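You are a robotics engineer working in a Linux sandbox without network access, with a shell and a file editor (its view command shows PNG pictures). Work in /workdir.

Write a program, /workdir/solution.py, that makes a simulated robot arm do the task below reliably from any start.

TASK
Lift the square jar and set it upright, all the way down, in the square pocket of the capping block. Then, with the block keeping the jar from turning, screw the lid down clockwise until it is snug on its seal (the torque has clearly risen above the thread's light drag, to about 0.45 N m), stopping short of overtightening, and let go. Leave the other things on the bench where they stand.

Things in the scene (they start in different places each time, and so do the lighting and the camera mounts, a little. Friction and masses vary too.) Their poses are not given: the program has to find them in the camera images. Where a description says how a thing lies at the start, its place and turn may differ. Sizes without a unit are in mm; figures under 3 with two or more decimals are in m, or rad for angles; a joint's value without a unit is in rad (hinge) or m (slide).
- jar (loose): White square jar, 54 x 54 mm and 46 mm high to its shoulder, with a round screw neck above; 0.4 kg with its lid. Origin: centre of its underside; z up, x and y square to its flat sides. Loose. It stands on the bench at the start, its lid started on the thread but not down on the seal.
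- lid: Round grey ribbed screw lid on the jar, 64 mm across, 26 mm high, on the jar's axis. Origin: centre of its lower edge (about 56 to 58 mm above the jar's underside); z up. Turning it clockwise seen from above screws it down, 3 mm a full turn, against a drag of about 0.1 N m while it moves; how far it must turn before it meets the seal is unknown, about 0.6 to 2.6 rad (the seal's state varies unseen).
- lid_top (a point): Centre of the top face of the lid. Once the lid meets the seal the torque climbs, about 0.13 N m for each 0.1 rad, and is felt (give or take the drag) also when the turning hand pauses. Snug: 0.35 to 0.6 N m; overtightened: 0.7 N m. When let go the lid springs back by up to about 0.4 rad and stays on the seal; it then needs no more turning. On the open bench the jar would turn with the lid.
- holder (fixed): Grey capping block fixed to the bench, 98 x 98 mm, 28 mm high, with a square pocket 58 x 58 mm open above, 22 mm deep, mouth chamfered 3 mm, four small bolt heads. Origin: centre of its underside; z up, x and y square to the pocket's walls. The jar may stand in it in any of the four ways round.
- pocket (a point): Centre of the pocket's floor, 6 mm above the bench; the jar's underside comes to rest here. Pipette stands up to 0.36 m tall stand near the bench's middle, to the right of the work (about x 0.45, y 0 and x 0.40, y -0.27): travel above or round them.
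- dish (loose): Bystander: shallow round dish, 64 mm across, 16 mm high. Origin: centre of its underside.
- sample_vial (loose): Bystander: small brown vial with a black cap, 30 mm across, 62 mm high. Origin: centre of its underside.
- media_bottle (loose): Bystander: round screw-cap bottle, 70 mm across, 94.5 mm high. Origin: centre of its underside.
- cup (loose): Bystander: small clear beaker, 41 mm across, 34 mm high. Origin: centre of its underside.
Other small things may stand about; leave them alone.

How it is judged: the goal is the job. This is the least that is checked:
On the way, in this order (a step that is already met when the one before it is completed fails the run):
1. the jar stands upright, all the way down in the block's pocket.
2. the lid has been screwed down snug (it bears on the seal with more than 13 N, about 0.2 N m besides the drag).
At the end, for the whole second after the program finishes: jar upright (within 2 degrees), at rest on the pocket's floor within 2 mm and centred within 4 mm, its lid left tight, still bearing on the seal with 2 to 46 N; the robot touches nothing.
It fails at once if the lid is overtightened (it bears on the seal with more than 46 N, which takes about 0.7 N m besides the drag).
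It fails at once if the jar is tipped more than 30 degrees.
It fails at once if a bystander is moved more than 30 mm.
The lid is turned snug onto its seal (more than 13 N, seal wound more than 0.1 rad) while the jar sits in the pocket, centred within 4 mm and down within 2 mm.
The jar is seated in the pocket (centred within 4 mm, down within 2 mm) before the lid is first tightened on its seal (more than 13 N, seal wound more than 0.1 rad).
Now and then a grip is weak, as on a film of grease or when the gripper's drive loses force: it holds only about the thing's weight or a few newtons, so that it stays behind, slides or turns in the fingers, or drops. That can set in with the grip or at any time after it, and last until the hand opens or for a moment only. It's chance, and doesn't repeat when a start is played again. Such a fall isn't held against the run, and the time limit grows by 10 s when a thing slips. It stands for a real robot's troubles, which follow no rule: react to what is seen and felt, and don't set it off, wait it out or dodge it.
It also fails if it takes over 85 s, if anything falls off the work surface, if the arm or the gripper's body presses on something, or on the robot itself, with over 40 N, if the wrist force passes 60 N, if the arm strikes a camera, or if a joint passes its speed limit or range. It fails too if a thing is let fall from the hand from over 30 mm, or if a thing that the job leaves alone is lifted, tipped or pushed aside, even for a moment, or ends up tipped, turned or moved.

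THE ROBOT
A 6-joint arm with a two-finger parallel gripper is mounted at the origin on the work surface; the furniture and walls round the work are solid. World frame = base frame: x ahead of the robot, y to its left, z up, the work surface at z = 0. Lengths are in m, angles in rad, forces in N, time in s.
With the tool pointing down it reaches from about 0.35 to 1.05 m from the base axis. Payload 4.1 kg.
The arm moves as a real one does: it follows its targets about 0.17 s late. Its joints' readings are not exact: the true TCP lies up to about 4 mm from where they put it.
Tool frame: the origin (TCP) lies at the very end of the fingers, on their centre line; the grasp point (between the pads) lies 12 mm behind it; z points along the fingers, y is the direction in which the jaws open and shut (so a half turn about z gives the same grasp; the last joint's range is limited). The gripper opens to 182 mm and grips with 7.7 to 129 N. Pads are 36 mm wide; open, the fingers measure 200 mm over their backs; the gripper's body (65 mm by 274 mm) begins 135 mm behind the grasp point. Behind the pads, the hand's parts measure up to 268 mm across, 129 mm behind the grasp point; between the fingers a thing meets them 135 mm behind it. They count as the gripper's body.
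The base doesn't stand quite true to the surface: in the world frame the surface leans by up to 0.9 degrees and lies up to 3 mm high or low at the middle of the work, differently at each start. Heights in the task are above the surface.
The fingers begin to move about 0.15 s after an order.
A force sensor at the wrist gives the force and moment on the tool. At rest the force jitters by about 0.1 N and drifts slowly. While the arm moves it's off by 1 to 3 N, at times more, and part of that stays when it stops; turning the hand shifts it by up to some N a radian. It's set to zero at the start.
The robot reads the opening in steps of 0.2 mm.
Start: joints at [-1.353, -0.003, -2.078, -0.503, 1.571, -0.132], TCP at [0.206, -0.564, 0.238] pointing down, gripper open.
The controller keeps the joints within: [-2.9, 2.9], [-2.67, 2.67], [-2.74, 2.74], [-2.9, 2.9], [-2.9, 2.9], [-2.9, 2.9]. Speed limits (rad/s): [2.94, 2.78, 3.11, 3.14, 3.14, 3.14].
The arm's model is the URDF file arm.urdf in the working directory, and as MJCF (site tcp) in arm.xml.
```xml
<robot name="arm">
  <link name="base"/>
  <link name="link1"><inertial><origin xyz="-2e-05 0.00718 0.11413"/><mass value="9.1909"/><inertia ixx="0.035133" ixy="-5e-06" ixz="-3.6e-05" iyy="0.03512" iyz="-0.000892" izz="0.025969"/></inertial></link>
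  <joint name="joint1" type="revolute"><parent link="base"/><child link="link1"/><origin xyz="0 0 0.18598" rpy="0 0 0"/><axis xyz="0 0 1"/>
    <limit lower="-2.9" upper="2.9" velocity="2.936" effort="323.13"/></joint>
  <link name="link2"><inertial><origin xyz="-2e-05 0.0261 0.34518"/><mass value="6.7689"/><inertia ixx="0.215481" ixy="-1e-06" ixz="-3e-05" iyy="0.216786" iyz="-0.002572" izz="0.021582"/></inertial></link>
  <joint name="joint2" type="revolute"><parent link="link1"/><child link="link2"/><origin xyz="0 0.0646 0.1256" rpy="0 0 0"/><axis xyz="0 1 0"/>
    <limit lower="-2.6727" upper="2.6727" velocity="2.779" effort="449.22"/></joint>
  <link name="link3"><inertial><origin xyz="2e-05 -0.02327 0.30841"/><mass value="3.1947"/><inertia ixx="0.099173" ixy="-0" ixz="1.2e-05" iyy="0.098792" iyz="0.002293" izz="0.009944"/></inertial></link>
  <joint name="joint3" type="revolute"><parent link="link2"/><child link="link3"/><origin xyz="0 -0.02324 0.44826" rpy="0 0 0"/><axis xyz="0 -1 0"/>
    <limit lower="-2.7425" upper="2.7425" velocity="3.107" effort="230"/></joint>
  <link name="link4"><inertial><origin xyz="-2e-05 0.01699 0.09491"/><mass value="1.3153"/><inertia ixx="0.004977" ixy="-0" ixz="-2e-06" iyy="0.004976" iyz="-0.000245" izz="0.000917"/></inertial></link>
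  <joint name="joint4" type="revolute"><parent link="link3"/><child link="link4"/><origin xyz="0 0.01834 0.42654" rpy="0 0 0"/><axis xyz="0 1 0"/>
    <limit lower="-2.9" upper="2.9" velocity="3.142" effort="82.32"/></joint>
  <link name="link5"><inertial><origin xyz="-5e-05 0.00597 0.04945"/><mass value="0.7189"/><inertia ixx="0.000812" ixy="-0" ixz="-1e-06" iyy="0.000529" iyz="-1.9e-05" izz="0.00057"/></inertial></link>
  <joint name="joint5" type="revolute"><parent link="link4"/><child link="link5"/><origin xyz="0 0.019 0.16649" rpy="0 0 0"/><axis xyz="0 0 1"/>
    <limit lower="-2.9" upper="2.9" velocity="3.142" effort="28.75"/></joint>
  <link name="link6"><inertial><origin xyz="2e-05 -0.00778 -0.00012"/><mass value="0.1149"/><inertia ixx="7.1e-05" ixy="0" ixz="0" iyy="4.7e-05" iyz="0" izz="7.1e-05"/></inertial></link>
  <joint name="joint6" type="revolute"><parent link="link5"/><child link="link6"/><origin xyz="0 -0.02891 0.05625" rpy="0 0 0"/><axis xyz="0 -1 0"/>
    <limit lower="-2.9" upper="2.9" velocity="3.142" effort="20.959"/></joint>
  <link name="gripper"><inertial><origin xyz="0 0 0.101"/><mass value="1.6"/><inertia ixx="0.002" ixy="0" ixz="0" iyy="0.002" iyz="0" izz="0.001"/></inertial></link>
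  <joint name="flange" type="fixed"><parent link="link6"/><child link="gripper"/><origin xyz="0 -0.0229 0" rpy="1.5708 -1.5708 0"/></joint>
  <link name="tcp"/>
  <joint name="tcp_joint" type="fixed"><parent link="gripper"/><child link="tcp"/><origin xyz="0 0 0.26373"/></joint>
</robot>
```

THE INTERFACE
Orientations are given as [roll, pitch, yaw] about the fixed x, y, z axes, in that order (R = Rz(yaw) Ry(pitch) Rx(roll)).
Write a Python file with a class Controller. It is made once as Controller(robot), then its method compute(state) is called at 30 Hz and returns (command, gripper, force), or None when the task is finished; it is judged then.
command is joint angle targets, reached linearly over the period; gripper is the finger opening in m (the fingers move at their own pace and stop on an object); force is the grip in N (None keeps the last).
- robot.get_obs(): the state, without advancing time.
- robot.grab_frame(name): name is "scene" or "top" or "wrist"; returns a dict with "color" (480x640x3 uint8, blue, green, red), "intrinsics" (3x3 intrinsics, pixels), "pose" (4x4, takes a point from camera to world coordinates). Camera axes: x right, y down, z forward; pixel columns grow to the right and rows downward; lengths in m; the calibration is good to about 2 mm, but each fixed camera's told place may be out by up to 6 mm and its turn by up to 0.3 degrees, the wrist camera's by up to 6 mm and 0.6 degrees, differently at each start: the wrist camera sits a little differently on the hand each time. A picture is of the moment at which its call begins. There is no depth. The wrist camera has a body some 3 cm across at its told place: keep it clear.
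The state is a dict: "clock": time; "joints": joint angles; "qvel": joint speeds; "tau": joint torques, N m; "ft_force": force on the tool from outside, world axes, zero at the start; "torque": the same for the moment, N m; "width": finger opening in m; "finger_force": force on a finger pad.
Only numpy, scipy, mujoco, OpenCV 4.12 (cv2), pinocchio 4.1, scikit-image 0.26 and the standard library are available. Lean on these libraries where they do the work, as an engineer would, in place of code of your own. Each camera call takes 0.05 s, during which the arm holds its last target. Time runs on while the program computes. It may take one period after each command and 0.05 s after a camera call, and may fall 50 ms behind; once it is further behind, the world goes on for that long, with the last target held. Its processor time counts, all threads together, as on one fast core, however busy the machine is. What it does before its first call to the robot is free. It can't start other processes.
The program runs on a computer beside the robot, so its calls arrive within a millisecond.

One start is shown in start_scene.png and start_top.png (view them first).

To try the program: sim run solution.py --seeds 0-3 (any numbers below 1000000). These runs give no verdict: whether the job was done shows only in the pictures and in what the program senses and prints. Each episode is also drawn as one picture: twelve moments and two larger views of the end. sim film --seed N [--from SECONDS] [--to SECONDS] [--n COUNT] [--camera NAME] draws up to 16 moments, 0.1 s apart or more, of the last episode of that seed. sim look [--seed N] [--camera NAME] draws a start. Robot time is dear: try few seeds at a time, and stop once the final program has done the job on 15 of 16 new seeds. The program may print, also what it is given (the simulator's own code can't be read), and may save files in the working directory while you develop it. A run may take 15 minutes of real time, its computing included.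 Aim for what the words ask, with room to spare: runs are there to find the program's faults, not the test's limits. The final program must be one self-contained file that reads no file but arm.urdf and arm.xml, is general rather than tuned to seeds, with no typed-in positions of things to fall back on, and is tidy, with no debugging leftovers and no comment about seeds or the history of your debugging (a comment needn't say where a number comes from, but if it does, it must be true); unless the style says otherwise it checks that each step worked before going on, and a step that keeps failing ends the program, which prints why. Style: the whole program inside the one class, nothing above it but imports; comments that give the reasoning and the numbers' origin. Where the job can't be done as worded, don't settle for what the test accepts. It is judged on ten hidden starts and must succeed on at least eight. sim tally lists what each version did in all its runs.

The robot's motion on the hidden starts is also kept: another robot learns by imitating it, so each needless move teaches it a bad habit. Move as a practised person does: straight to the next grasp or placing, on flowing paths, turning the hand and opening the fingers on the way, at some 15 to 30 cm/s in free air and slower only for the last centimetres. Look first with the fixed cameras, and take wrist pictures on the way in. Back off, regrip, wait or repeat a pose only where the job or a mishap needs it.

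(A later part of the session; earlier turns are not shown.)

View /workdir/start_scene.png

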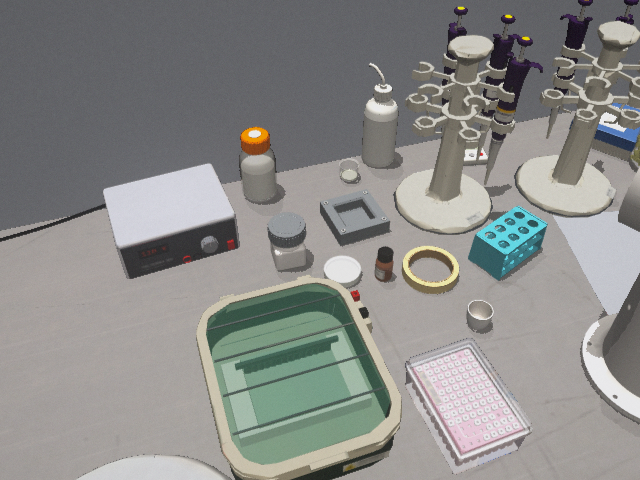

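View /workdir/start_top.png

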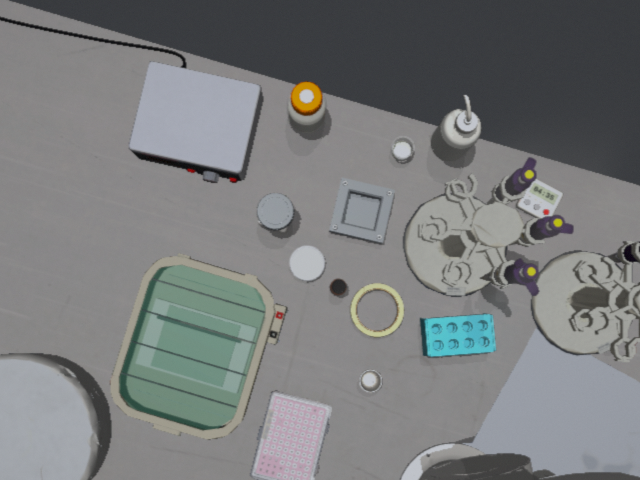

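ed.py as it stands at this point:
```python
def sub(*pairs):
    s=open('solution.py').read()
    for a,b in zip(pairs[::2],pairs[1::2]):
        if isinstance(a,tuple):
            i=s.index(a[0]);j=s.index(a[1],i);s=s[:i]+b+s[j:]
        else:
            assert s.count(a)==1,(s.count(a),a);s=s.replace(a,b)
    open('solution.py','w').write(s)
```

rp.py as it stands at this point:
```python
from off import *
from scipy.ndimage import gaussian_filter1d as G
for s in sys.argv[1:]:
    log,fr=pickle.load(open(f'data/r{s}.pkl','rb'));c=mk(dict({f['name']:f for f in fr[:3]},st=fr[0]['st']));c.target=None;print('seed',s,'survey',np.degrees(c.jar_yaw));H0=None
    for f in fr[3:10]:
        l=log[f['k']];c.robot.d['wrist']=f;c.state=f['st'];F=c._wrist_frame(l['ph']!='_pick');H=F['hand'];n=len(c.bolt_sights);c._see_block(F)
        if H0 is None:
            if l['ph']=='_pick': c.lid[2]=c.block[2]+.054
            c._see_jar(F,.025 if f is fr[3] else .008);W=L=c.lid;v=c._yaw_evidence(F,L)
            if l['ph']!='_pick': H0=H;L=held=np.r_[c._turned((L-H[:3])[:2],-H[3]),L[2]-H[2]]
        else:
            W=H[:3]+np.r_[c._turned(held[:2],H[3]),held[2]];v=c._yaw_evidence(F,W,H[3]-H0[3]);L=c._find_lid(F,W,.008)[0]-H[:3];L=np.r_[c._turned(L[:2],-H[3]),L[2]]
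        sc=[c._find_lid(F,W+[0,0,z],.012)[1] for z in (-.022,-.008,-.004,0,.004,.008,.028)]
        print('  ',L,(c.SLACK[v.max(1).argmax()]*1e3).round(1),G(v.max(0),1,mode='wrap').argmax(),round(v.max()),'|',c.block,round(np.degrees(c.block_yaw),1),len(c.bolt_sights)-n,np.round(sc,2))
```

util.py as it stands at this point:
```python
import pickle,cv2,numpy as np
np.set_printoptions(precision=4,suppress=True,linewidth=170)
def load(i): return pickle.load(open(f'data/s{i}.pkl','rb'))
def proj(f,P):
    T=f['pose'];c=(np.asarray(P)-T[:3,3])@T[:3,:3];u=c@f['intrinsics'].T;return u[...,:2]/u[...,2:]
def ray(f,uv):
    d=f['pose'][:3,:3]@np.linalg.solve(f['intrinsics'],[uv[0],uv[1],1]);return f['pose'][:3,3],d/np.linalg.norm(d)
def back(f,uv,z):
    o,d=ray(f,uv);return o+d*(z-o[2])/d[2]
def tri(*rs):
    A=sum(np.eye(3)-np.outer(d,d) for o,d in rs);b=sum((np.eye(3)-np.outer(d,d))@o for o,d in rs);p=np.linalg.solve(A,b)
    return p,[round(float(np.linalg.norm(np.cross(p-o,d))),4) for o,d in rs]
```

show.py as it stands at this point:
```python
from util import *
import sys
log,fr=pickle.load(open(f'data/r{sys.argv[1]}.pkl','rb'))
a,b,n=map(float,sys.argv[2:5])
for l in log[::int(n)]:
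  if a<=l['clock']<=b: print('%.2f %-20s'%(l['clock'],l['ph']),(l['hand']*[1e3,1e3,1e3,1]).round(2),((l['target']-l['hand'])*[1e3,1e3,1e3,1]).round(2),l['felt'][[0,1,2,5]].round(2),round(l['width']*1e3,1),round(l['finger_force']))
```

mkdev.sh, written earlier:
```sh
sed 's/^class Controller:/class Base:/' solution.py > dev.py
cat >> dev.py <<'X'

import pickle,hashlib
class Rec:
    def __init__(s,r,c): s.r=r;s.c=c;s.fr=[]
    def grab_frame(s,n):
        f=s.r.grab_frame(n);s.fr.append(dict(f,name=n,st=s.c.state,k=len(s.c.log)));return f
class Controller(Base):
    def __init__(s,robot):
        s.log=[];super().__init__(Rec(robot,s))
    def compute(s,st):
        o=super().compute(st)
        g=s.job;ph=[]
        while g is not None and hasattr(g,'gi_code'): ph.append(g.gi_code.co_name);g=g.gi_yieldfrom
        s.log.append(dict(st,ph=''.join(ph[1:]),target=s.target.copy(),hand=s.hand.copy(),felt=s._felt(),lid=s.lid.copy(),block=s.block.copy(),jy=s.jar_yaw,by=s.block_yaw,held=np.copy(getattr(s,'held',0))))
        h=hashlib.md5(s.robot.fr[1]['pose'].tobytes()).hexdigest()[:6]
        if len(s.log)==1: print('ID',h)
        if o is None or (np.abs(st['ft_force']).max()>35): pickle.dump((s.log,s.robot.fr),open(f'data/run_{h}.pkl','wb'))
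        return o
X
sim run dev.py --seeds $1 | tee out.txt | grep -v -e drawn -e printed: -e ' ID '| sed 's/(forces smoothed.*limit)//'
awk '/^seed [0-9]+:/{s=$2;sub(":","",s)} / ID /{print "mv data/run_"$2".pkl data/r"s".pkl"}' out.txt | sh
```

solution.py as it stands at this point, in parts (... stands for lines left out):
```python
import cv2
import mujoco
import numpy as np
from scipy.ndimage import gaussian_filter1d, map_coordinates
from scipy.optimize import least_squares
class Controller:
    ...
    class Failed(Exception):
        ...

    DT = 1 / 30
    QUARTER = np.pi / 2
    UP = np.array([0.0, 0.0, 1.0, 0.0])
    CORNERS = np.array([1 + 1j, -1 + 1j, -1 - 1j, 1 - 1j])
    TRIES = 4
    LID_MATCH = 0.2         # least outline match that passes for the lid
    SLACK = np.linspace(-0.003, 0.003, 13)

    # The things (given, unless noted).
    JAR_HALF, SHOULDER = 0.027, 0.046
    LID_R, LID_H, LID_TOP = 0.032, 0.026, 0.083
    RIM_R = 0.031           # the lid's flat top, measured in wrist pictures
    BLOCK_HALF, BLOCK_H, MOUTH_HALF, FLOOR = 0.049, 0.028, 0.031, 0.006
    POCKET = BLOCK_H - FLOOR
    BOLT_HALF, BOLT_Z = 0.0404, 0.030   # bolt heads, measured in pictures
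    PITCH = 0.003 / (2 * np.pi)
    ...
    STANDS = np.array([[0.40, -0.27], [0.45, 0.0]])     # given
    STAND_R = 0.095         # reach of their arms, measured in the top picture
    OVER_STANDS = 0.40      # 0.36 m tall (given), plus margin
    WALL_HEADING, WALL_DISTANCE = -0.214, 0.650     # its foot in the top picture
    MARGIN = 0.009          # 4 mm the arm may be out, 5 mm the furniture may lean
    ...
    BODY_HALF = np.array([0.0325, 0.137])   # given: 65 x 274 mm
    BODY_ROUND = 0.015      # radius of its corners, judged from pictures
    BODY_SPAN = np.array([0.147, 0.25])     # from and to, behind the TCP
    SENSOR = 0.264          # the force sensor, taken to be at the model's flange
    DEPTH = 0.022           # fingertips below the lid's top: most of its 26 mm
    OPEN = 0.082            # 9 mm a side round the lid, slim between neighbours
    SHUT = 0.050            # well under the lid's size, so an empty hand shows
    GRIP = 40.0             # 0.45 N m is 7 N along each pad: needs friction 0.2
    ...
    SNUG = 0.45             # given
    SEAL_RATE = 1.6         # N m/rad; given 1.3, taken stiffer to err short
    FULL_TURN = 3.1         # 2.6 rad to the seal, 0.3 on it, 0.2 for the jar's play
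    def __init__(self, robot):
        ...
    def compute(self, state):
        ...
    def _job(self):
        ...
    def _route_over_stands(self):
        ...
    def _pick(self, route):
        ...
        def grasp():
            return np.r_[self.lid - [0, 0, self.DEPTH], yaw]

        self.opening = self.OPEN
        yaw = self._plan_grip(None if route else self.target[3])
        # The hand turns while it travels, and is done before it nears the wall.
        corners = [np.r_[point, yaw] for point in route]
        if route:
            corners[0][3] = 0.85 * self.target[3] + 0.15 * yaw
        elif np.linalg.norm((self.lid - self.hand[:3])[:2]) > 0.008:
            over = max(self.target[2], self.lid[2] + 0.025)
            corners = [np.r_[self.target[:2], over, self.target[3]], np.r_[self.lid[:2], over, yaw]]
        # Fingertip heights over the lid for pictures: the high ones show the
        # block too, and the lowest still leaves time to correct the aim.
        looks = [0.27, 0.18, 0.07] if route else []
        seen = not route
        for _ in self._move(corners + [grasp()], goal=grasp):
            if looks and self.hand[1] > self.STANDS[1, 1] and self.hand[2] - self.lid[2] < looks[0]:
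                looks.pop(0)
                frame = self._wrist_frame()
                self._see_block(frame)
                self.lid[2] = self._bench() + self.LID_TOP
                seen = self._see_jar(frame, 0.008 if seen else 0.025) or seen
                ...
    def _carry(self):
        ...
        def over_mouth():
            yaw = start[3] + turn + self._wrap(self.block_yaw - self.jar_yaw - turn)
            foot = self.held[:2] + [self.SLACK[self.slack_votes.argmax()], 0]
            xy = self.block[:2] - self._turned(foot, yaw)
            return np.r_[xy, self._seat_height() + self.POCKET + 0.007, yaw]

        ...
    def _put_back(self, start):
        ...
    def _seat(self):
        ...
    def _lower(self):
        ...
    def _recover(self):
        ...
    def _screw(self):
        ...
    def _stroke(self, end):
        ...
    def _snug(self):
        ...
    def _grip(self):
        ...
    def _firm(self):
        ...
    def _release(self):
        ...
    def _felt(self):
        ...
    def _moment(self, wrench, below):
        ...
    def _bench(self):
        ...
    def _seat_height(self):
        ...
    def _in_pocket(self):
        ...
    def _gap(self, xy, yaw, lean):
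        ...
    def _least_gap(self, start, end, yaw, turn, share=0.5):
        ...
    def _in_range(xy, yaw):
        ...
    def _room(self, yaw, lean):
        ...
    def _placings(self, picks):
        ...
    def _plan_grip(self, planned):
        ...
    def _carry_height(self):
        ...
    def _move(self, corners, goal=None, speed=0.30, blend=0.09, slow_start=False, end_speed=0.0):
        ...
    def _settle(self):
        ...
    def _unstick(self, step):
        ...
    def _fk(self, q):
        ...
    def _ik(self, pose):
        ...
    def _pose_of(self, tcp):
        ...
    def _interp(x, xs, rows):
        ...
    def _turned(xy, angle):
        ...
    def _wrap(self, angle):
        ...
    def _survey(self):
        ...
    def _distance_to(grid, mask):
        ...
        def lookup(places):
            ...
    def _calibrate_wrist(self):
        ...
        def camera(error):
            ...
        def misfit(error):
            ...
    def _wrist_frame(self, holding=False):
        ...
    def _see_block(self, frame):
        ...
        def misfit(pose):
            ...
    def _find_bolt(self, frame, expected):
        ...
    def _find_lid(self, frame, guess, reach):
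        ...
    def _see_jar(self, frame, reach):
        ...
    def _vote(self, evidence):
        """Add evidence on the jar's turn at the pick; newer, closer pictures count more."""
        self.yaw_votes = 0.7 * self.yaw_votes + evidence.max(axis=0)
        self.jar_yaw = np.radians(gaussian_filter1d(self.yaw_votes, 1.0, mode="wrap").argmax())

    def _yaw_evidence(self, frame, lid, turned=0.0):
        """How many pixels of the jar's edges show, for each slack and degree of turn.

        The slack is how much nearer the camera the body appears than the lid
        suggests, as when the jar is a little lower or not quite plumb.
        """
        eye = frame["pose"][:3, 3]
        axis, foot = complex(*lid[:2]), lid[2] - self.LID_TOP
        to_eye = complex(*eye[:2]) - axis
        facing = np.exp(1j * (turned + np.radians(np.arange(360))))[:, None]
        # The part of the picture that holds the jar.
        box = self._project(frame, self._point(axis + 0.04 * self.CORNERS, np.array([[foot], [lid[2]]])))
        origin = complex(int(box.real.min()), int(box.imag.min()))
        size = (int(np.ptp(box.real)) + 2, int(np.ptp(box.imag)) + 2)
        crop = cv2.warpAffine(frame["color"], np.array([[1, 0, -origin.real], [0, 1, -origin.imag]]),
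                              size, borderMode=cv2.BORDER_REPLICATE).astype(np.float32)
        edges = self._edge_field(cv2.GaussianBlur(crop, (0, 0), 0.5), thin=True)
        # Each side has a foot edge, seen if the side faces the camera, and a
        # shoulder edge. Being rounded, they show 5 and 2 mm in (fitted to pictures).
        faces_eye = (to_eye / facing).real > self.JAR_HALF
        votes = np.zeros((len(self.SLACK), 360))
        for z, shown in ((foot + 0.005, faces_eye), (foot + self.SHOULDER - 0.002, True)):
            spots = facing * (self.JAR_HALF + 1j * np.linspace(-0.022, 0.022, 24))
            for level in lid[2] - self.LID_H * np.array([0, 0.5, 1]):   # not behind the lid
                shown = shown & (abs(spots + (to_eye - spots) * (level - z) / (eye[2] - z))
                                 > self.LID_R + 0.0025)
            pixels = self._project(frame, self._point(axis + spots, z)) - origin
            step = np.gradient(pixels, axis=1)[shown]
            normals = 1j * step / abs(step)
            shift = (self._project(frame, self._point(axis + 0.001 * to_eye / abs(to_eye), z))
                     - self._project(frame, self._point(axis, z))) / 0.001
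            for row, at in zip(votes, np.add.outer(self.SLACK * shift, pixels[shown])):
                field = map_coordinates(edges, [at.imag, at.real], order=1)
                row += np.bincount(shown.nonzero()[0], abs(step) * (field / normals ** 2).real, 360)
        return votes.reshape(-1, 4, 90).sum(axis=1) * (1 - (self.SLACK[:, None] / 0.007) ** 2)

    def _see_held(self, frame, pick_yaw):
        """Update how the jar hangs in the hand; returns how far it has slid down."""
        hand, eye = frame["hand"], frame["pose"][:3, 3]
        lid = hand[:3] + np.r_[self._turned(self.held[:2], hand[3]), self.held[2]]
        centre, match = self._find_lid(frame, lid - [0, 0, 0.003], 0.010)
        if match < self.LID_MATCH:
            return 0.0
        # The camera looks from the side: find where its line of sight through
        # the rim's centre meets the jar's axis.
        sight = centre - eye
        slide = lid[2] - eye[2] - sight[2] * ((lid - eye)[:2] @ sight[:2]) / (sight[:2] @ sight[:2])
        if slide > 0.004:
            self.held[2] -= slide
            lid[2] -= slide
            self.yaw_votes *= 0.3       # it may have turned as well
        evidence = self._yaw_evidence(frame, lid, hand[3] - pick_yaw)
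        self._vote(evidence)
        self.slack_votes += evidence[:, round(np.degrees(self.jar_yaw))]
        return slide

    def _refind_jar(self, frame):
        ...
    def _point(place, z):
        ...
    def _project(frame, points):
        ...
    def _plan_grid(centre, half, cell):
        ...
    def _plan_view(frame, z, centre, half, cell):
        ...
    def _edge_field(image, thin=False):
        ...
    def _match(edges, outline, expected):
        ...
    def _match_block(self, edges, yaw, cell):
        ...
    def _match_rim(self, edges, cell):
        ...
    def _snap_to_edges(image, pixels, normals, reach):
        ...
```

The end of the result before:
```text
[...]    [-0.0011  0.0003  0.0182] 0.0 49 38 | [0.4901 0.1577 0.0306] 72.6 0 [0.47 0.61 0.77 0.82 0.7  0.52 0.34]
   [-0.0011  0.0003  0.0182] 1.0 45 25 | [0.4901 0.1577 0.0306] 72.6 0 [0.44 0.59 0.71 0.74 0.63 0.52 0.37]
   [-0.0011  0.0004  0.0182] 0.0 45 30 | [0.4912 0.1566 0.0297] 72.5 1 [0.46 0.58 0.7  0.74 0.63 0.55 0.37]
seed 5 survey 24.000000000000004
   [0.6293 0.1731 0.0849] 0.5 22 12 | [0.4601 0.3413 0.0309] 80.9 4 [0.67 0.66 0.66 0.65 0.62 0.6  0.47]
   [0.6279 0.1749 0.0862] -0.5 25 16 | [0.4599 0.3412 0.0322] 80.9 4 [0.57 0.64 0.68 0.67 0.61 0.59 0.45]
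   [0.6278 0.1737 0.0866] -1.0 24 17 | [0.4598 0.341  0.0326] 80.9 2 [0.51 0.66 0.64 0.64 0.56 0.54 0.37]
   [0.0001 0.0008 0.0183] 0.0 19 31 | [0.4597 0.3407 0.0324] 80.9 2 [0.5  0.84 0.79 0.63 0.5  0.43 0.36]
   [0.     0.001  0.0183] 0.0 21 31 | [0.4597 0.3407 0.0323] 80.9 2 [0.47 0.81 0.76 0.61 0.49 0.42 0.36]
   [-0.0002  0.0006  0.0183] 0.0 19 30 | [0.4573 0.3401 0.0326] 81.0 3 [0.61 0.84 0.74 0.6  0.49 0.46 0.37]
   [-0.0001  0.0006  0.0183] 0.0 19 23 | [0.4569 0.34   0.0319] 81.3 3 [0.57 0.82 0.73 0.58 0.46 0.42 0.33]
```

```bash
cd /workdir; python3 - <<'E'
from ed import sub
sub("    SLACK = np.linspace(-0.003, 0.003, 13)\n","    SLACK = np.add.outer(np.arange(-5, 6), 1j * np.arange(-4, 5)).ravel() * 0.0005\n",
"        votes = np.zeros((len(self.SLACK), 360))\n","        offsets = 0.0005 * np.arange(-7, 8)     # of a side, outwards\n        votes = np.zeros((len(offsets), 360))\n",
("            shift = (self._project","    def _see_held"),'''            outwards = (self._project(frame, self._point(axis + spots + 0.001 * facing, z))
                        - origin - pixels)[shown] / 0.001
            for row, at in zip(votes, pixels[shown] + np.outer(offsets, outwards)):
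                field = map_coordinates(edges, [at.imag, at.real], order=1)
                row += np.bincount(shown.nonzero()[0], abs(step) * (field / normals ** 2).real, 360)
        # A slack moves each of the four sides outwards by its own share.
        slack = self.SLACK[:, None]
        rows = np.rint(((slack * to_eye / abs(to_eye) / facing.T).real - offsets[0]) / 0.0005)
        votes = np.take_along_axis(votes, rows.astype(int), axis=0)
        return votes.reshape(-1, 4, 90).sum(axis=1) * (1 - (abs(slack) / 0.006) ** 2)

''',
"The slack is how much nearer the camera the body appears than the lid\n        suggests, as when the jar is a little lower or not quite plumb.",
"The slack is the body's offset (towards the camera, and across) from where\n        the lid suggests, as when the jar is a little lower or not quite plumb.",
"foot = self.held[:2] + [self.SLACK[self.slack_votes.argmax()], 0]","foot = (self.held + self._point(self.SLACK[self.slack_votes.argmax()], 0))[:2]",
"0.008 if seen else 0.025","0.012 if seen else 0.025")
E
python3 rp.py 2 4 5 | cut -c1-60; bash mkdev.sh 0,3,5,6,7,8
```

```text
seed 2 survey 14.999999999999998
   [0.5443 0.3028 0.0835] (0.5-1j) 13 12 | [0.5046 0.1747 0.
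   [0.5428 0.3033 0.0831] -0.5j 13 9 | [0.5035 0.1752 0.0291
   [0.5412 0.303  0.083 ] (0.5+1.5j) 10 13 | [0.5022 0.1753 
   [-0.0002  0.      0.0221] -1.5j 17 30 | [0.5015 0.175  0.
   [-0.0003  0.      0.0221] -1.5j 17 33 | [0.5015 0.1747 0.
   [-0.0001  0.0003  0.0221] -0.5j 15 39 | [0.5022 0.1735 0.
   [-0.0001  0.0003  0.0221] (-1-1j) 17 50 | [0.5028 0.1727 
seed 4 survey 48.00000000000001
   [0.5193 0.3213 0.084 ] -0.5j 62 3 | [0.494 0.158 0.03 ] 7
   [0.5175 0.3184 0.0846] (-2.5-2j) 0 0 | [0.4901 0.1577 0.0
   [0.5177 0.3184 0.0846] (1+0.5j) 48 20 | [0.4901 0.1577 0.
   [-0.0011  0.0004  0.0182] (0.5+0.5j) 47 37 | [0.4901 0.15
   [-0.0011  0.0003  0.0182] 0j 48 38 | [0.4901 0.1577 0.030
   [-0.0011  0.0003  0.0182] (0.5+0j) 45 25 | [0.4901 0.1577
   [-0.0011  0.0004  0.0182] -0.5j 47 31 | [0.4912 0.1566 0.
seed 5 survey 25.0
   [0.6293 0.1731 0.0849] (0.5-0.5j) 23 12 | [0.4601 0.3413 
   [0.6279 0.1749 0.0862] (-1+0.5j) 24 17 | [0.4599 0.3412 0
   [0.6278 0.1737 0.0866] (-0.5+0j) 24 18 | [0.4598 0.341  0
   [0.0001 0.0008 0.0183] (-0.5-1.5j) 24 34 | [0.4597 0.3407
   [0.     0.001  0.0183] -1j 22 33 | [0.4597 0.3407 0.0323]
   [-0.0002  0.0006  0.0183] 0j 18 30 | [0.4573 0.3401 0.032
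   [-0.0001  0.0006  0.0183] -0.5j 22 24 | [0.4569 0.34   0.
seed 0: ran (17.33 s, 0.13 s of it while the program computed)
  peaks : {'wrist_N': 42.06, 'joint_speed': 0.61}
    Jar seated, -1.4 mm from the expected height
    Lid snug at 0.48 N m after 2.14 rad
seed 3: ran (14.52 s, 0.12 s of it while the program computed)
  peaks : {'wrist_N': 48.09, 'joint_speed': 0.35}
    Jar seated, -1.1 mm from the expected height
    Lid snug at 0.48 N m after 2.17 rad
seed 5: ran (14.68 s, 0.15 s of it while the program computed)
  peaks : {'wrist_N': 21.94, 'joint_speed': 0.35}
    Jar seated, +3.0 mm from the expected height
    Lid snug at 0.52 N m after 1.87 rad
seed 6: ran (17.78 s, 0.12 s of it while the program computed)
  peaks : {'wrist_N': 34.68, 'joint_speed': 0.63}
    Jar seated, -0.0 mm from the expected height
    Lid snug at 0.47 N m after 1.95 rad
seed 7: ran (15.61 s, 0.14 s of it while the program computed)
  peaks : {'wrist_N': 53.52, 'joint_speed': 0.35}
    Mishap: the jar caught on the pocket's mouth
    Jar seated, +1.5 mm from the expected height
    Lid snug at 0.48 N m after 1.86 rad
seed 8: ran (14.37 s, 0.2 s of it while the program computed)
  peaks : {'wrist_N': 26.29, 'joint_speed': 0.36}
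    Jar seated, +1.5 mm from the expected height
    Lid snug at 0.47 N m after 1.74 rad
6 run
```

```bash
cd /workdir; cat > pk.py <<'E'
from util import *
import sys,itertools
for s in sys.argv[1:]:
    log,fr=pickle.load(open(f'data/r{s}.pkl','rb'));o=[]
    for ph,g in itertools.groupby(log,lambda l:l['ph']):
        g=list(g);o.append('%s@%.1f:%.0f'%(ph.split('_')[-1],g[0]['clock'],max(np.linalg.norm(l['felt'][:3]) for l in g)))
    print(s,*o)
E
python3 pk.py 0 3 5 6 7 8; python3 show.py 3 5.7 6.4 3; python3 show.py 3 7.8 14 3; python3 show.py 7 7.7 9 2;python3 show.py 0 8.6 13 3
```

```text
0 pick@0.0:3 grip@5.7:2 carry@6.0:5 lower@8.6:5 stroke@10.5:44 release@12.0:13 move@12.2:5 grip@13.2:3 stroke@13.6:12 release@15.0:13 move@15.2:7 settle@15.8:3 @16.0:3
3 pick@0.0:2 grip@5.4:4 carry@5.7:6 lower@7.8:5 stroke@9.5:47 release@12.2:20 move@12.4:7 settle@13.0:1 @13.2:1
5 pick@0.0:4 grip@6.1:2 carry@6.4:6 lower@8.8:4 stroke@10.1:23 release@12.3:22 move@12.5:9 settle@13.2:2 @13.4:2
6 pick@0.0:4 grip@6.5:3 carry@6.8:6 lower@9.2:5 stroke@10.8:37 release@12.8:14 move@12.9:7 grip@14.2:8 stroke@14.6:18 release@15.4:16 move@15.6:6 settle@16.3:1 @16.5:0
7 pick@0.0:3 grip@5.6:2 carry@5.9:5 lower@7.8:7 move@8.5:22 lower@8.8:5 stroke@11.0:51 release@13.2:52 move@13.4:10 settle@14.1:2 @14.3:2
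8 pick@0.0:6 grip@6.0:2 carry@6.4:6 lower@8.3:5 stroke@9.9:26 release@12.0:26 move@12.2:10 settle@12.9:3 @13.1:2
5.78 _carry               [563.78 184.52  62.13   0.24] [-0.23 -0.05  1.02 -0.  ] [-0.08 -0.01  0.07 -0.01] 63.5 40
5.88 _carry               [563.78 184.52  62.13   0.24] [-0.23 -0.05  4.01 -0.  ] [-0.15 -0.29  0.8  -0.01] 63.5 40
5.97 _carry               [563.04 184.39  62.4    0.24] [ 0.51  0.08 10.62 -0.  ] [ 0.56  0.19 -3.66  0.  ] 63.5 40
6.08 _carry               [560.88 183.99  64.83   0.24] [ 2.67  0.48 20.64 -0.  ] [-0.07  0.02 -5.05 -0.01] 63.5 40
6.17 _carry               [560.3  183.88  72.65   0.24] [ 1.92  3.2  28.59  0.02] [-0.61 -0.39 -5.76 -0.  ] 63.5 40
6.33 _carry               [562.96 184.95  92.98   0.24] [-5.98 11.99 16.3   0.09] [ 0.01 -0.05 -3.56 -0.02] 63.5 40
7.83 _seat_lower          [499.92 303.49  99.59   1.15] [ 0.61  0.61 -3.56  0.  ] [-0.56 -0.54 -4.39  0.  ] 63.5 40
7.92 _seat_lower          [499.78 303.59  96.91   1.15] [ 0.75  0.51 -2.87  0.  ] [-0.47 -0.6  -4.2  -0.  ] 63.5 40
8.03 _seat_lower          [500.03 303.74  95.12   1.15] [ 0.5   0.35 -3.09  0.  ] [-0.41 -0.35 -4.02  0.01] 63.5 40
8.12 _seat_lower          [500.27 303.88  93.44   1.15] [ 0.26  0.22 -3.41  0.  ] [-0.19 -0.49 -3.95  0.01] 63.5 40
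8.22 _seat_lower          [500.36 303.95  91.58   1.15] [ 0.17  0.14 -3.55  0.  ] [-0.39 -0.56 -4.28 -0.  ] 63.5 40
8.32 _seat_lower          [500.39 303.99  89.62   1.15] [ 0.15  0.1  -3.58  0.  ] [-0.46 -0.34 -4.06 -0.  ] 63.5 40
8.43 _seat_lower          [500.43 304.03  87.64   1.15] [ 0.11  0.07 -5.61  0.  ] [-0.27 -0.71 -4.01 -0.01] 63.5 40
8.53 _seat_lower          [500.69 304.16  85.27   1.15] [-0.16 -0.07 -7.24  0.  ] [-0.26 -0.43 -4.01 -0.01] 63.5 40
8.62 _seat_lower          [500.66 304.15  81.61   1.15] [-0.13 -0.06 -6.96  0.  ] [ 0.02 -0.24 -4.01 -0.  ] 63.5 40
8.72 _seat_lower          [500.37 304.02  77.42   1.15] [ 0.16  0.07 -4.53  0.  ] [-0.16 -0.14 -4.24 -0.  ] 63.5 40
8.82 _seat_lower          [500.09 303.9   74.1    1.15] [ 0.44  0.19 -2.19  0.  ] [-0.44 -0.22 -4.6  -0.  ] 63.5 40
8.93 _seat_lower          [500.17 303.94  72.44   1.15] [ 0.36  0.15 -1.42 -0.  ] [-0.27 -0.42 -4.6  -0.  ] 63.5 40
9.03 _seat_lower          [500.48 304.07  71.77   1.15] [ 0.05  0.02 -1.65  0.  ] [-0.03 -0.29 -4.27 -0.01] 63.5 40
9.12 _seat_lower          [500.66 304.15  71.12   1.15] [-0.12 -0.06 -1.9  -0.  ] [-0.18 -0.25 -4.17 -0.01] 63.5 40
9.22 _seat_lower          [500.65 304.15  70.22   1.15] [-0.12 -0.05 -1.91 -0.  ] [-0.28 -0.34 -4.11  0.  ] 63.5 40
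9.32 _seat_lower          [500.6  304.12  69.23   1.15] [-0.06 -0.03 -1.82 -0.  ] [-0.54 -0.43 -4.06  0.01] 63.5 40
9.43 _seat_lower          [500.56 304.11  68.27   1.15] [-0.03 -0.02 -1.75 -0.  ] [-0.69 -0.4  -3.92  0.  ] 63.5 40
9.53 _screw_stroke        [501.12 304.38  67.89   1.15] [-0.58 -0.28 -0.5  -0.01] [-1.88 -0.01  2.27 -0.03] 63.5 40
9.62 _screw_stroke        [501.42 304.53  67.74   1.15] [-0.88 -0.43 -0.38 -0.06] [-5.13 -0.89 11.48 -0.05] 63.5 40
9.72 _screw_stroke        [501.43 304.53  67.74   1.13] [-0.88 -0.42 -0.42 -0.14] [-3.97  0.03 10.28  0.02] 63.5 40
9.82 _screw_stroke        [501.38 304.55  67.72   1.07] [-0.82 -0.44 -0.45 -0.19] [-3.04  1.35  7.6   0.15] 63.5 40
9.93 _screw_stroke        [501.34 304.59  67.7    0.98] [-0.76 -0.47 -0.49 -0.21] [-4.89  1.73  8.08  0.17] 63.5 40
10.03 _screw_stroke        [501.3  304.63  67.68   0.88] [-0.71 -0.5  -0.52 -0.21] [-7.39  2.96  7.99  0.19] 63.5 40
10.12 _screw_stroke        [501.26 304.67  67.67   0.77] [-0.68 -0.54 -0.56 -0.21] [-9.06  4.27  8.78  0.18] 63.5 40
10.22 _screw_stroke        [501.24 304.67  67.66   0.67] [-0.71 -0.54 -0.6  -0.21] [-9.9   4.3   8.98  0.18] 63.5 40
10.32 _screw_stroke        [501.22 304.66  67.64   0.56] [-0.76 -0.53 -0.64 -0.22] [-10.22   3.63   8.35   0.19] 63.5 40
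10.43 _screw_stroke        [501.22 304.65  67.63   0.45] [-0.83 -0.52 -0.68 -0.22] [-10.39   4.09   6.6    0.18] 63.5 40
10.53 _screw_stroke        [501.21 304.64  67.61   0.34] [-0.91 -0.51 -0.72 -0.22] [-10.27   3.72   5.69   0.17] 63.5 40
10.62 _screw_stroke        [501.2  304.61  67.6    0.23] [-0.95 -0.49 -0.75 -0.22] [-8.93  3.34  3.76  0.17] 63.5 40
10.72 _screw_stroke        [501.21 304.58  67.59   0.12] [-0.95 -0.47 -0.79 -0.22] [-7.77  2.99  2.01  0.18] 63.5 40
10.82 _screw_stroke        [500.84 304.4   67.32   0.01] [-0.56 -0.29 -0.58 -0.22] [-7.03  2.96  2.41  0.17] 63.5 40
10.93 _screw_stroke        [500.66 304.31  67.18  -0.1 ] [-0.38 -0.21 -0.5  -0.22] [-5.55  2.95  3.94  0.18] 63.5 40
11.03 _screw_stroke        [500.66 304.29  67.17  -0.21] [-0.36 -0.2  -0.53 -0.22] [-4.46  2.23  2.15  0.16] 63.5 40
11.12 _screw_stroke        [500.66 304.29  67.17  -0.32] [-0.36 -0.21 -0.59 -0.22] [-4.36  2.42  1.62  0.17] 63.5 40
11.22 _screw_stroke        [500.65 304.33  67.17  -0.43] [-0.34 -0.27 -0.66 -0.22] [-2.07  4.56 -1.51  0.17] 63.5 40
11.32 _screw_stroke        [500.97 304.46  67.31  -0.54] [-0.65 -0.41 -1.01 -0.22] [-0.58  5.6  -4.5   0.18] 63.5 40
11.43 _screw_stroke        [501.65 304.75  66.86  -0.65] [-1.45 -0.72 -0.49 -0.22] [-16.25  -1.89  24.68   0.19] 63.5 40
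11.53 _screw_stroke        [501.38 304.68  66.5   -0.76] [-1.67 -0.65  0.35 -0.16] [-22.67  -5.75  38.83   0.29] 63.5 40
11.62 _screw_stroke        [500.78 304.6   66.32  -0.84] [-1.39 -0.58  1.01 -0.1 ] [-11.86   3.49  41.85   0.38] 63.5 40
11.72 _screw_stroke        [500.64 304.56  66.46  -0.9 ] [-1.25 -0.53  1.24 -0.07] [ 0.16  8.79 19.61  0.42] 63.5 40
11.82 _screw_stroke        [500.61 304.57  66.49  -0.94] [-1.23 -0.46  1.2  -0.05] [ 2.76 10.5  10.53  0.45] 63.5 40
11.93 _screw_stroke        [500.34 305.01  66.47  -0.96] [-0.95 -0.82  1.21 -0.05] [ 0.87  9.04 11.11  0.46] 63.5 40
12.03 _screw_stroke        [500.   305.52  66.46  -0.98] [-0.62 -1.34  1.2  -0.06] [-3.62  6.43 15.25  0.43] 63.5 40
12.12 _screw_stroke        [499.88 305.72  66.46  -1.01] [-0.49 -1.54  1.28 -0.04] [-5.58  6.02 17.65  0.47] 63.5 40
12.22 _release             [499.84 305.78  66.47  -1.03] [-0.46 -1.6   1.28 -0.02] [-5.8   6.12 17.96  0.48] 63.5 40
12.32 _release             [499.82 305.48  66.31  -1.04] [-0.43 -1.3   1.43 -0.01] [-2.98  3.93 12.37  0.34] 64.4 0
12.43 _move                [499.58 305.4   66.13  -1.04] [-0.2  -1.22  3.54 -0.01] [ 0.28  0.57  0.31 -0.01] 78.4 0
12.53 _move                [498.25 304.82  65.73  -1.04] [ 1.14 -0.64  7.91 -0.  ] [ 0.59  0.06 -0.37 -0.02] 81.5 0
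12.62 _move                [497.25 304.38  67.69  -1.05] [ 2.14 -0.2  13.74 -0.  ] [ 0.68  0.19 -0.52 -0.02] 81.9 0
12.72 _move                [497.13 304.33  72.95  -1.05] [ 2.26 -0.15 21.9  -0.  ] [ 0.28  0.25 -0.74  0.  ] 82.1 0
12.82 _move                [498.02 304.71  82.77  -1.05] [ 1.37 -0.53 25.97 -0.  ] [ 0.53  0.02 -0.94 -0.01] 82.1 0
12.93 _move                [498.66 305.    96.34  -1.05] [ 0.72 -0.82 19.51 -0.  ] [ 0.88  0.23 -0.87 -0.  ] 82.1 0
13.03 _settle              [499.54 305.39 109.33  -1.05] [-0.16 -1.21  8.42 -0.  ] [ 0.89  0.25  0.83 -0.01] 82.1 0
13.12 _settle              [500.01 305.59 116.69  -1.05] [-0.62 -1.41  1.05 -0.  ] [ 0.38 -0.03  1.27 -0.01] 82.1 0
13.22                      [499.53 305.38 118.09  -1.05] [-0.14 -1.2  -0.34 -0.  ] [ 0.5   0.08  0.51 -0.  ] 82.1 0
7.71 _carry               [467.15 341.68 110.23   0.82] [ 0.4   2.9  -7.14 -0.01] [ 0.23  0.78 -3.9   0.  ] 63.5 40
7.78 _carry               [467.08 343.06 107.75   0.82] [ 0.28  1.57 -6.45 -0.  ] [ 0.18  0.77 -3.96  0.  ] 63.5 40
7.84 _seat_lower          [467.38 343.95 105.38   0.82] [-0.18  0.72 -5.66 -0.  ] [ 0.29  0.72 -4.12 -0.  ] 63.5 40
7.91 _seat_lower          [467.91 344.58 103.47   0.82] [-0.71  0.09 -5.09 -0.  ] [ 0.18  0.58 -4.16 -0.  ] 63.5 40
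7.97 _seat_lower          [468.53 345.09 102.09   0.82] [-1.33 -0.42 -4.27  0.  ] [-0.03  0.59 -3.98 -0.  ] 63.5 40
8.04 _seat_lower          [468.88 345.36 100.9    0.82] [-1.68 -0.69 -3.55  0.  ] [ 0.27  0.59 -3.6  -0.  ] 63.5 40
8.11 _seat_lower          [468.26 345.07  99.34   0.82] [-1.06 -0.4  -2.36  0.  ] [ 0.31  0.69 -3.89 -0.01] 63.5 40
8.18 _seat_lower          [467.56 344.73  98.07   0.82] [-0.37 -0.06 -2.43  0.  ] [-0.19  0.49 -4.34  0.  ] 63.5 40
8.24 _seat_lower          [467.29 344.62  97.33   0.82] [-0.09  0.05 -3.02  0.  ] [-0.21  0.27 -4.34  0.  ] 63.5 40
8.31 _seat_lower          [467.36 344.69  96.66   0.82] [-0.16 -0.02 -3.69  0.  ] [ 0.03  0.17 -4.04 -0.  ] 63.5 40
8.38 _seat_lower          [467.39 344.73  95.63   0.82] [-0.19 -0.06 -3.98  0.  ] [ 0.22  0.28 -3.97  0.01] 63.5 40
8.44 _seat_lower          [467.35 344.85  94.36   0.82] [-0.15 -0.18 -4.05  0.  ] [-1.36  1.13 -0.71 -0.01] 63.5 40
8.51 _seat_move           [468.2  345.65  94.07   0.82] [-1.06 -0.95  0.8  -0.  ] [-7.73  2.73 13.99 -0.06] 63.5 40
8.57 _seat_move           [468.16 345.77  93.02   0.82] [-1.21 -0.96  4.33 -0.  ] [-9.6   2.59 11.29 -0.1 ] 63.5 40
8.64 _seat_move           [468.1  345.72  93.03   0.82] [-1.55 -0.68 10.04 -0.01] [-4.67  1.05 -4.68 -0.1 ] 63.5 40
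8.71 _seat_move           [466.51 344.71  93.16   0.82] [-0.38  0.56 15.62 -0.01] [-1.66  1.33 -4.69 -0.05] 63.5 40
8.78 _seat_move           [464.2  343.49  95.27   0.81] [ 1.75  1.88 15.99 -0.01] [ 0.3   0.22 -5.52  0.01] 63.5 40
8.84 _seat_lower          [463.68 343.19 100.47   0.81] [ 2.21  2.21 10.93 -0.01] [-0.72 -0.13 -5.33  0.  ] 63.5 40
8.91 _seat_lower          [465.36 344.12 107.06   0.8 ] [ 0.52  1.29  3.01 -0.  ] [-0.    0.01 -3.8  -0.  ] 63.5 40
8.97 _seat_lower          [466.42 344.98 110.45   0.8 ] [-0.53  0.43 -1.72 -0.  ] [ 0.69  0.7  -1.87 -0.  ] 63.5 40
8.63 _seat_lower          [595.84 199.83 103.35   0.34] [ 0.15 -1.73 -5.55 -0.  ] [-1.94 -2.35 -4.    0.02] 63.5 40
8.73 _seat_lower          [596.77 199.01 100.38   0.34] [-0.78 -0.91 -3.56 -0.  ] [-2.01 -2.13 -3.84  0.02] 63.5 40
8.83 _seat_lower          [596.95 198.58  98.59   0.34] [-0.96 -0.47 -2.5  -0.  ] [-1.74 -1.83 -3.7   0.03] 63.5 40
8.93 _seat_lower          [596.12 198.23  96.96   0.34] [-0.13 -0.13 -2.86  0.  ] [-2.42 -1.93 -3.76  0.03] 63.5 40
9.03 _seat_lower          [596.04 198.15  95.8    0.34] [-0.05 -0.05 -3.7   0.  ] [-2.34 -2.23 -3.13  0.03] 63.5 40
9.13 _seat_lower          [596.06 198.13  94.05   0.34] [-0.07 -0.03 -3.95  0.  ] [-2.31 -2.09 -3.31  0.03] 63.5 40
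9.23 _seat_lower          [595.91 198.08  91.84   0.34] [ 0.07  0.02 -3.74  0.  ] [-2.11 -2.   -3.5   0.03] 63.5 40
9.33 _seat_lower          [595.87 198.05  89.72   0.34] [ 0.12  0.05 -4.29  0.  ] [-1.86 -2.06 -3.4   0.03] 63.5 40
9.43 _seat_lower          [595.92 198.04  87.65   0.34] [ 0.07  0.06 -6.22  0.  ] [-2.29 -2.27 -3.24  0.04] 63.5 40
9.53 _seat_lower          [596.13 198.06  84.85   0.34] [-0.15  0.04 -7.41  0.  ] [-2.29 -2.83 -3.08  0.05] 63.5 40
9.63 _seat_lower          [596.01 198.03  80.92   0.34] [-0.02  0.07 -6.05  0.  ] [-2.08 -2.97 -2.89  0.04] 63.5 40
9.73 _seat_lower          [595.71 197.99  76.95   0.34] [ 0.28  0.11 -3.41  0.  ] [-2.17 -2.49 -3.52  0.03] 63.5 40
9.83 _seat_lower          [595.58 197.97  74.36   0.34] [ 0.41  0.13 -1.71  0.  ] [-2.15 -1.89 -3.7   0.03] 63.5 40
9.93 _seat_lower          [595.79 198.    73.23   0.34] [ 0.2   0.1  -1.49  0.  ] [-2.35 -2.06 -3.52  0.02] 63.5 40
10.03 _seat_lower          [596.02 198.03  72.6    0.34] [-0.03  0.07 -1.75  0.  ] [-2.55 -2.64 -3.27  0.05] 63.5 40
10.13 _seat_lower          [596.09 198.04  71.83   0.34] [-0.1   0.06 -1.88  0.  ] [-2.42 -2.89 -3.07  0.05] 63.5 40
10.23 _seat_lower          [596.07 198.04  70.89   0.34] [-0.08  0.07 -1.85  0.  ] [-2.57 -2.82 -3.11  0.05] 63.5 40
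10.33 _seat_lower          [596.04 198.03  69.92   0.34] [-0.05  0.07 -1.77  0.  ] [-2.4  -3.05 -3.19  0.05] 63.5 40
10.43 _seat_lower          [596.03 198.02  68.98   0.34] [-0.04  0.08 -1.73  0.  ] [-2.84 -3.11 -2.44  0.05] 63.5 40
10.53 _screw_stroke        [596.59 198.06  68.65   0.34] [-0.6   0.05 -0.44 -0.02] [-6.26 -5.7   6.38  0.13] 63.5 40
10.63 _screw_stroke        [596.7  198.07  68.59   0.34] [-0.71  0.08 -0.42 -0.08] [-6.46 -6.92  9.18  0.12] 63.5 40
10.73 _screw_stroke        [596.67 198.09  68.57   0.3 ] [-0.67  0.11 -0.45 -0.16] [-6.73 -6.7   8.79  0.16] 63.5 40
10.83 _screw_stroke        [596.64 198.13  68.55   0.23] [-0.64  0.13 -0.48 -0.2 ] [-7.44 -5.44  6.9   0.18] 63.5 40
10.93 _screw_stroke        [596.62 198.14  68.52   0.13] [-0.6   0.18 -0.5  -0.21] [-5.23 -3.94  3.13  0.18] 63.5 40
11.03 _screw_stroke        [596.61 198.12  68.5    0.03] [-0.56  0.25 -0.54 -0.21] [-4.07 -3.57  1.04  0.18] 63.5 40
11.13 _screw_stroke        [596.6  198.12  68.49  -0.08] [-0.52  0.3  -0.58 -0.21] [-4.24 -3.8   0.2   0.18] 63.5 40
11.23 _screw_stroke        [596.56 198.16  68.46  -0.19] [-0.45  0.3  -0.64 -0.21] [-4.91 -1.5  -1.38  0.19] 63.5 40
11.33 _screw_stroke        [596.52 198.26  68.21  -0.3 ] [-0.37  0.25 -0.47 -0.22] [-6.22 -1.23  3.81  0.18] 63.5 40
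11.43 _screw_stroke        [596.72 198.62  67.79  -0.41] [-0.79 -0.08  0.23 -0.22] [-19.13  -3.15  35.95   0.18] 63.5 40
11.53 _screw_stroke        [596.55 198.87  67.7   -0.52] [-1.03 -0.29  0.77 -0.22] [-18.39  -1.63  36.83   0.18] 63.5 40
11.63 _screw_stroke        [596.41 199.12  67.64  -0.63] [-1.07 -0.53  1.29 -0.19] [-10.69   1.18  36.88   0.18] 63.5 40
11.73 _screw_stroke        [596.37 199.26  67.76  -0.73] [-1.02 -0.66  1.57 -0.11] [-1.05  3.23 20.98  0.17] 63.5 40
11.83 _screw_stroke        [596.35 199.26  67.75  -0.79] [-1.   -0.66  1.61 -0.04] [ 1.25  3.98 14.56  0.14] 63.5 40
11.93 _screw_stroke        [596.34 199.25  67.76  -0.82] [-1.   -0.65  1.61 -0.02] [ 1.52  3.74 12.62  0.12] 63.5 40
12.03 _screw_release       [596.34 199.25  67.75  -0.82] [-0.99 -0.65  1.61 -0.01] [ 1.61  3.75 12.21  0.12] 63.5 40
12.13 _screw_release       [596.23 199.14  67.64  -0.83] [-0.89 -0.54  1.73 -0.01] [1.45 2.43 8.65 0.06] 64.4 0
12.23 _screw_move          [596.22 199.12  67.61  -0.83] [-0.85 -0.52  1.72  0.02] [-0.01  0.11  0.05  0.  ] 78.4 0
12.33 _screw_move          [595.44 198.98  67.19  -0.83] [-0.01 -0.37  2.04  0.08] [-0.27  0.31 -0.2  -0.01] 81.5 0
12.43 _screw_move          [595.08 198.9   67.1   -0.79] [ 0.47 -0.28  1.96  0.16] [-0.4   0.33 -0.02 -0.02] 81.9 0
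12.53 _screw_move          [595.07 198.9   67.1   -0.72] [ 0.63 -0.25  1.73  0.24] [-0.37  0.77  0.19 -0.01] 82.1 0
12.63 _screw_move          [595.07 198.9   67.1   -0.6 ] [ 0.82 -0.23  1.44  0.32] [-0.65  0.64  0.33 -0.01] 82.1 0
12.73 _screw_move          [595.07 198.91  67.1   -0.44] [ 1.01 -0.2   1.14  0.36] [-1.23 -0.73  0.11 -0.  ] 82.1 0
12.83 _screw_move          [595.08 198.9   67.1   -0.26] [ 1.19 -0.17  0.87  0.36] [-1.73 -0.36  0.28 -0.  ] 82.1 0
12.93 _screw_move          [595.07 198.91  67.1   -0.07] [ 1.34 -0.15  0.66  0.31] [-1.71 -0.96 -0.12  0.02] 82.1 0
```

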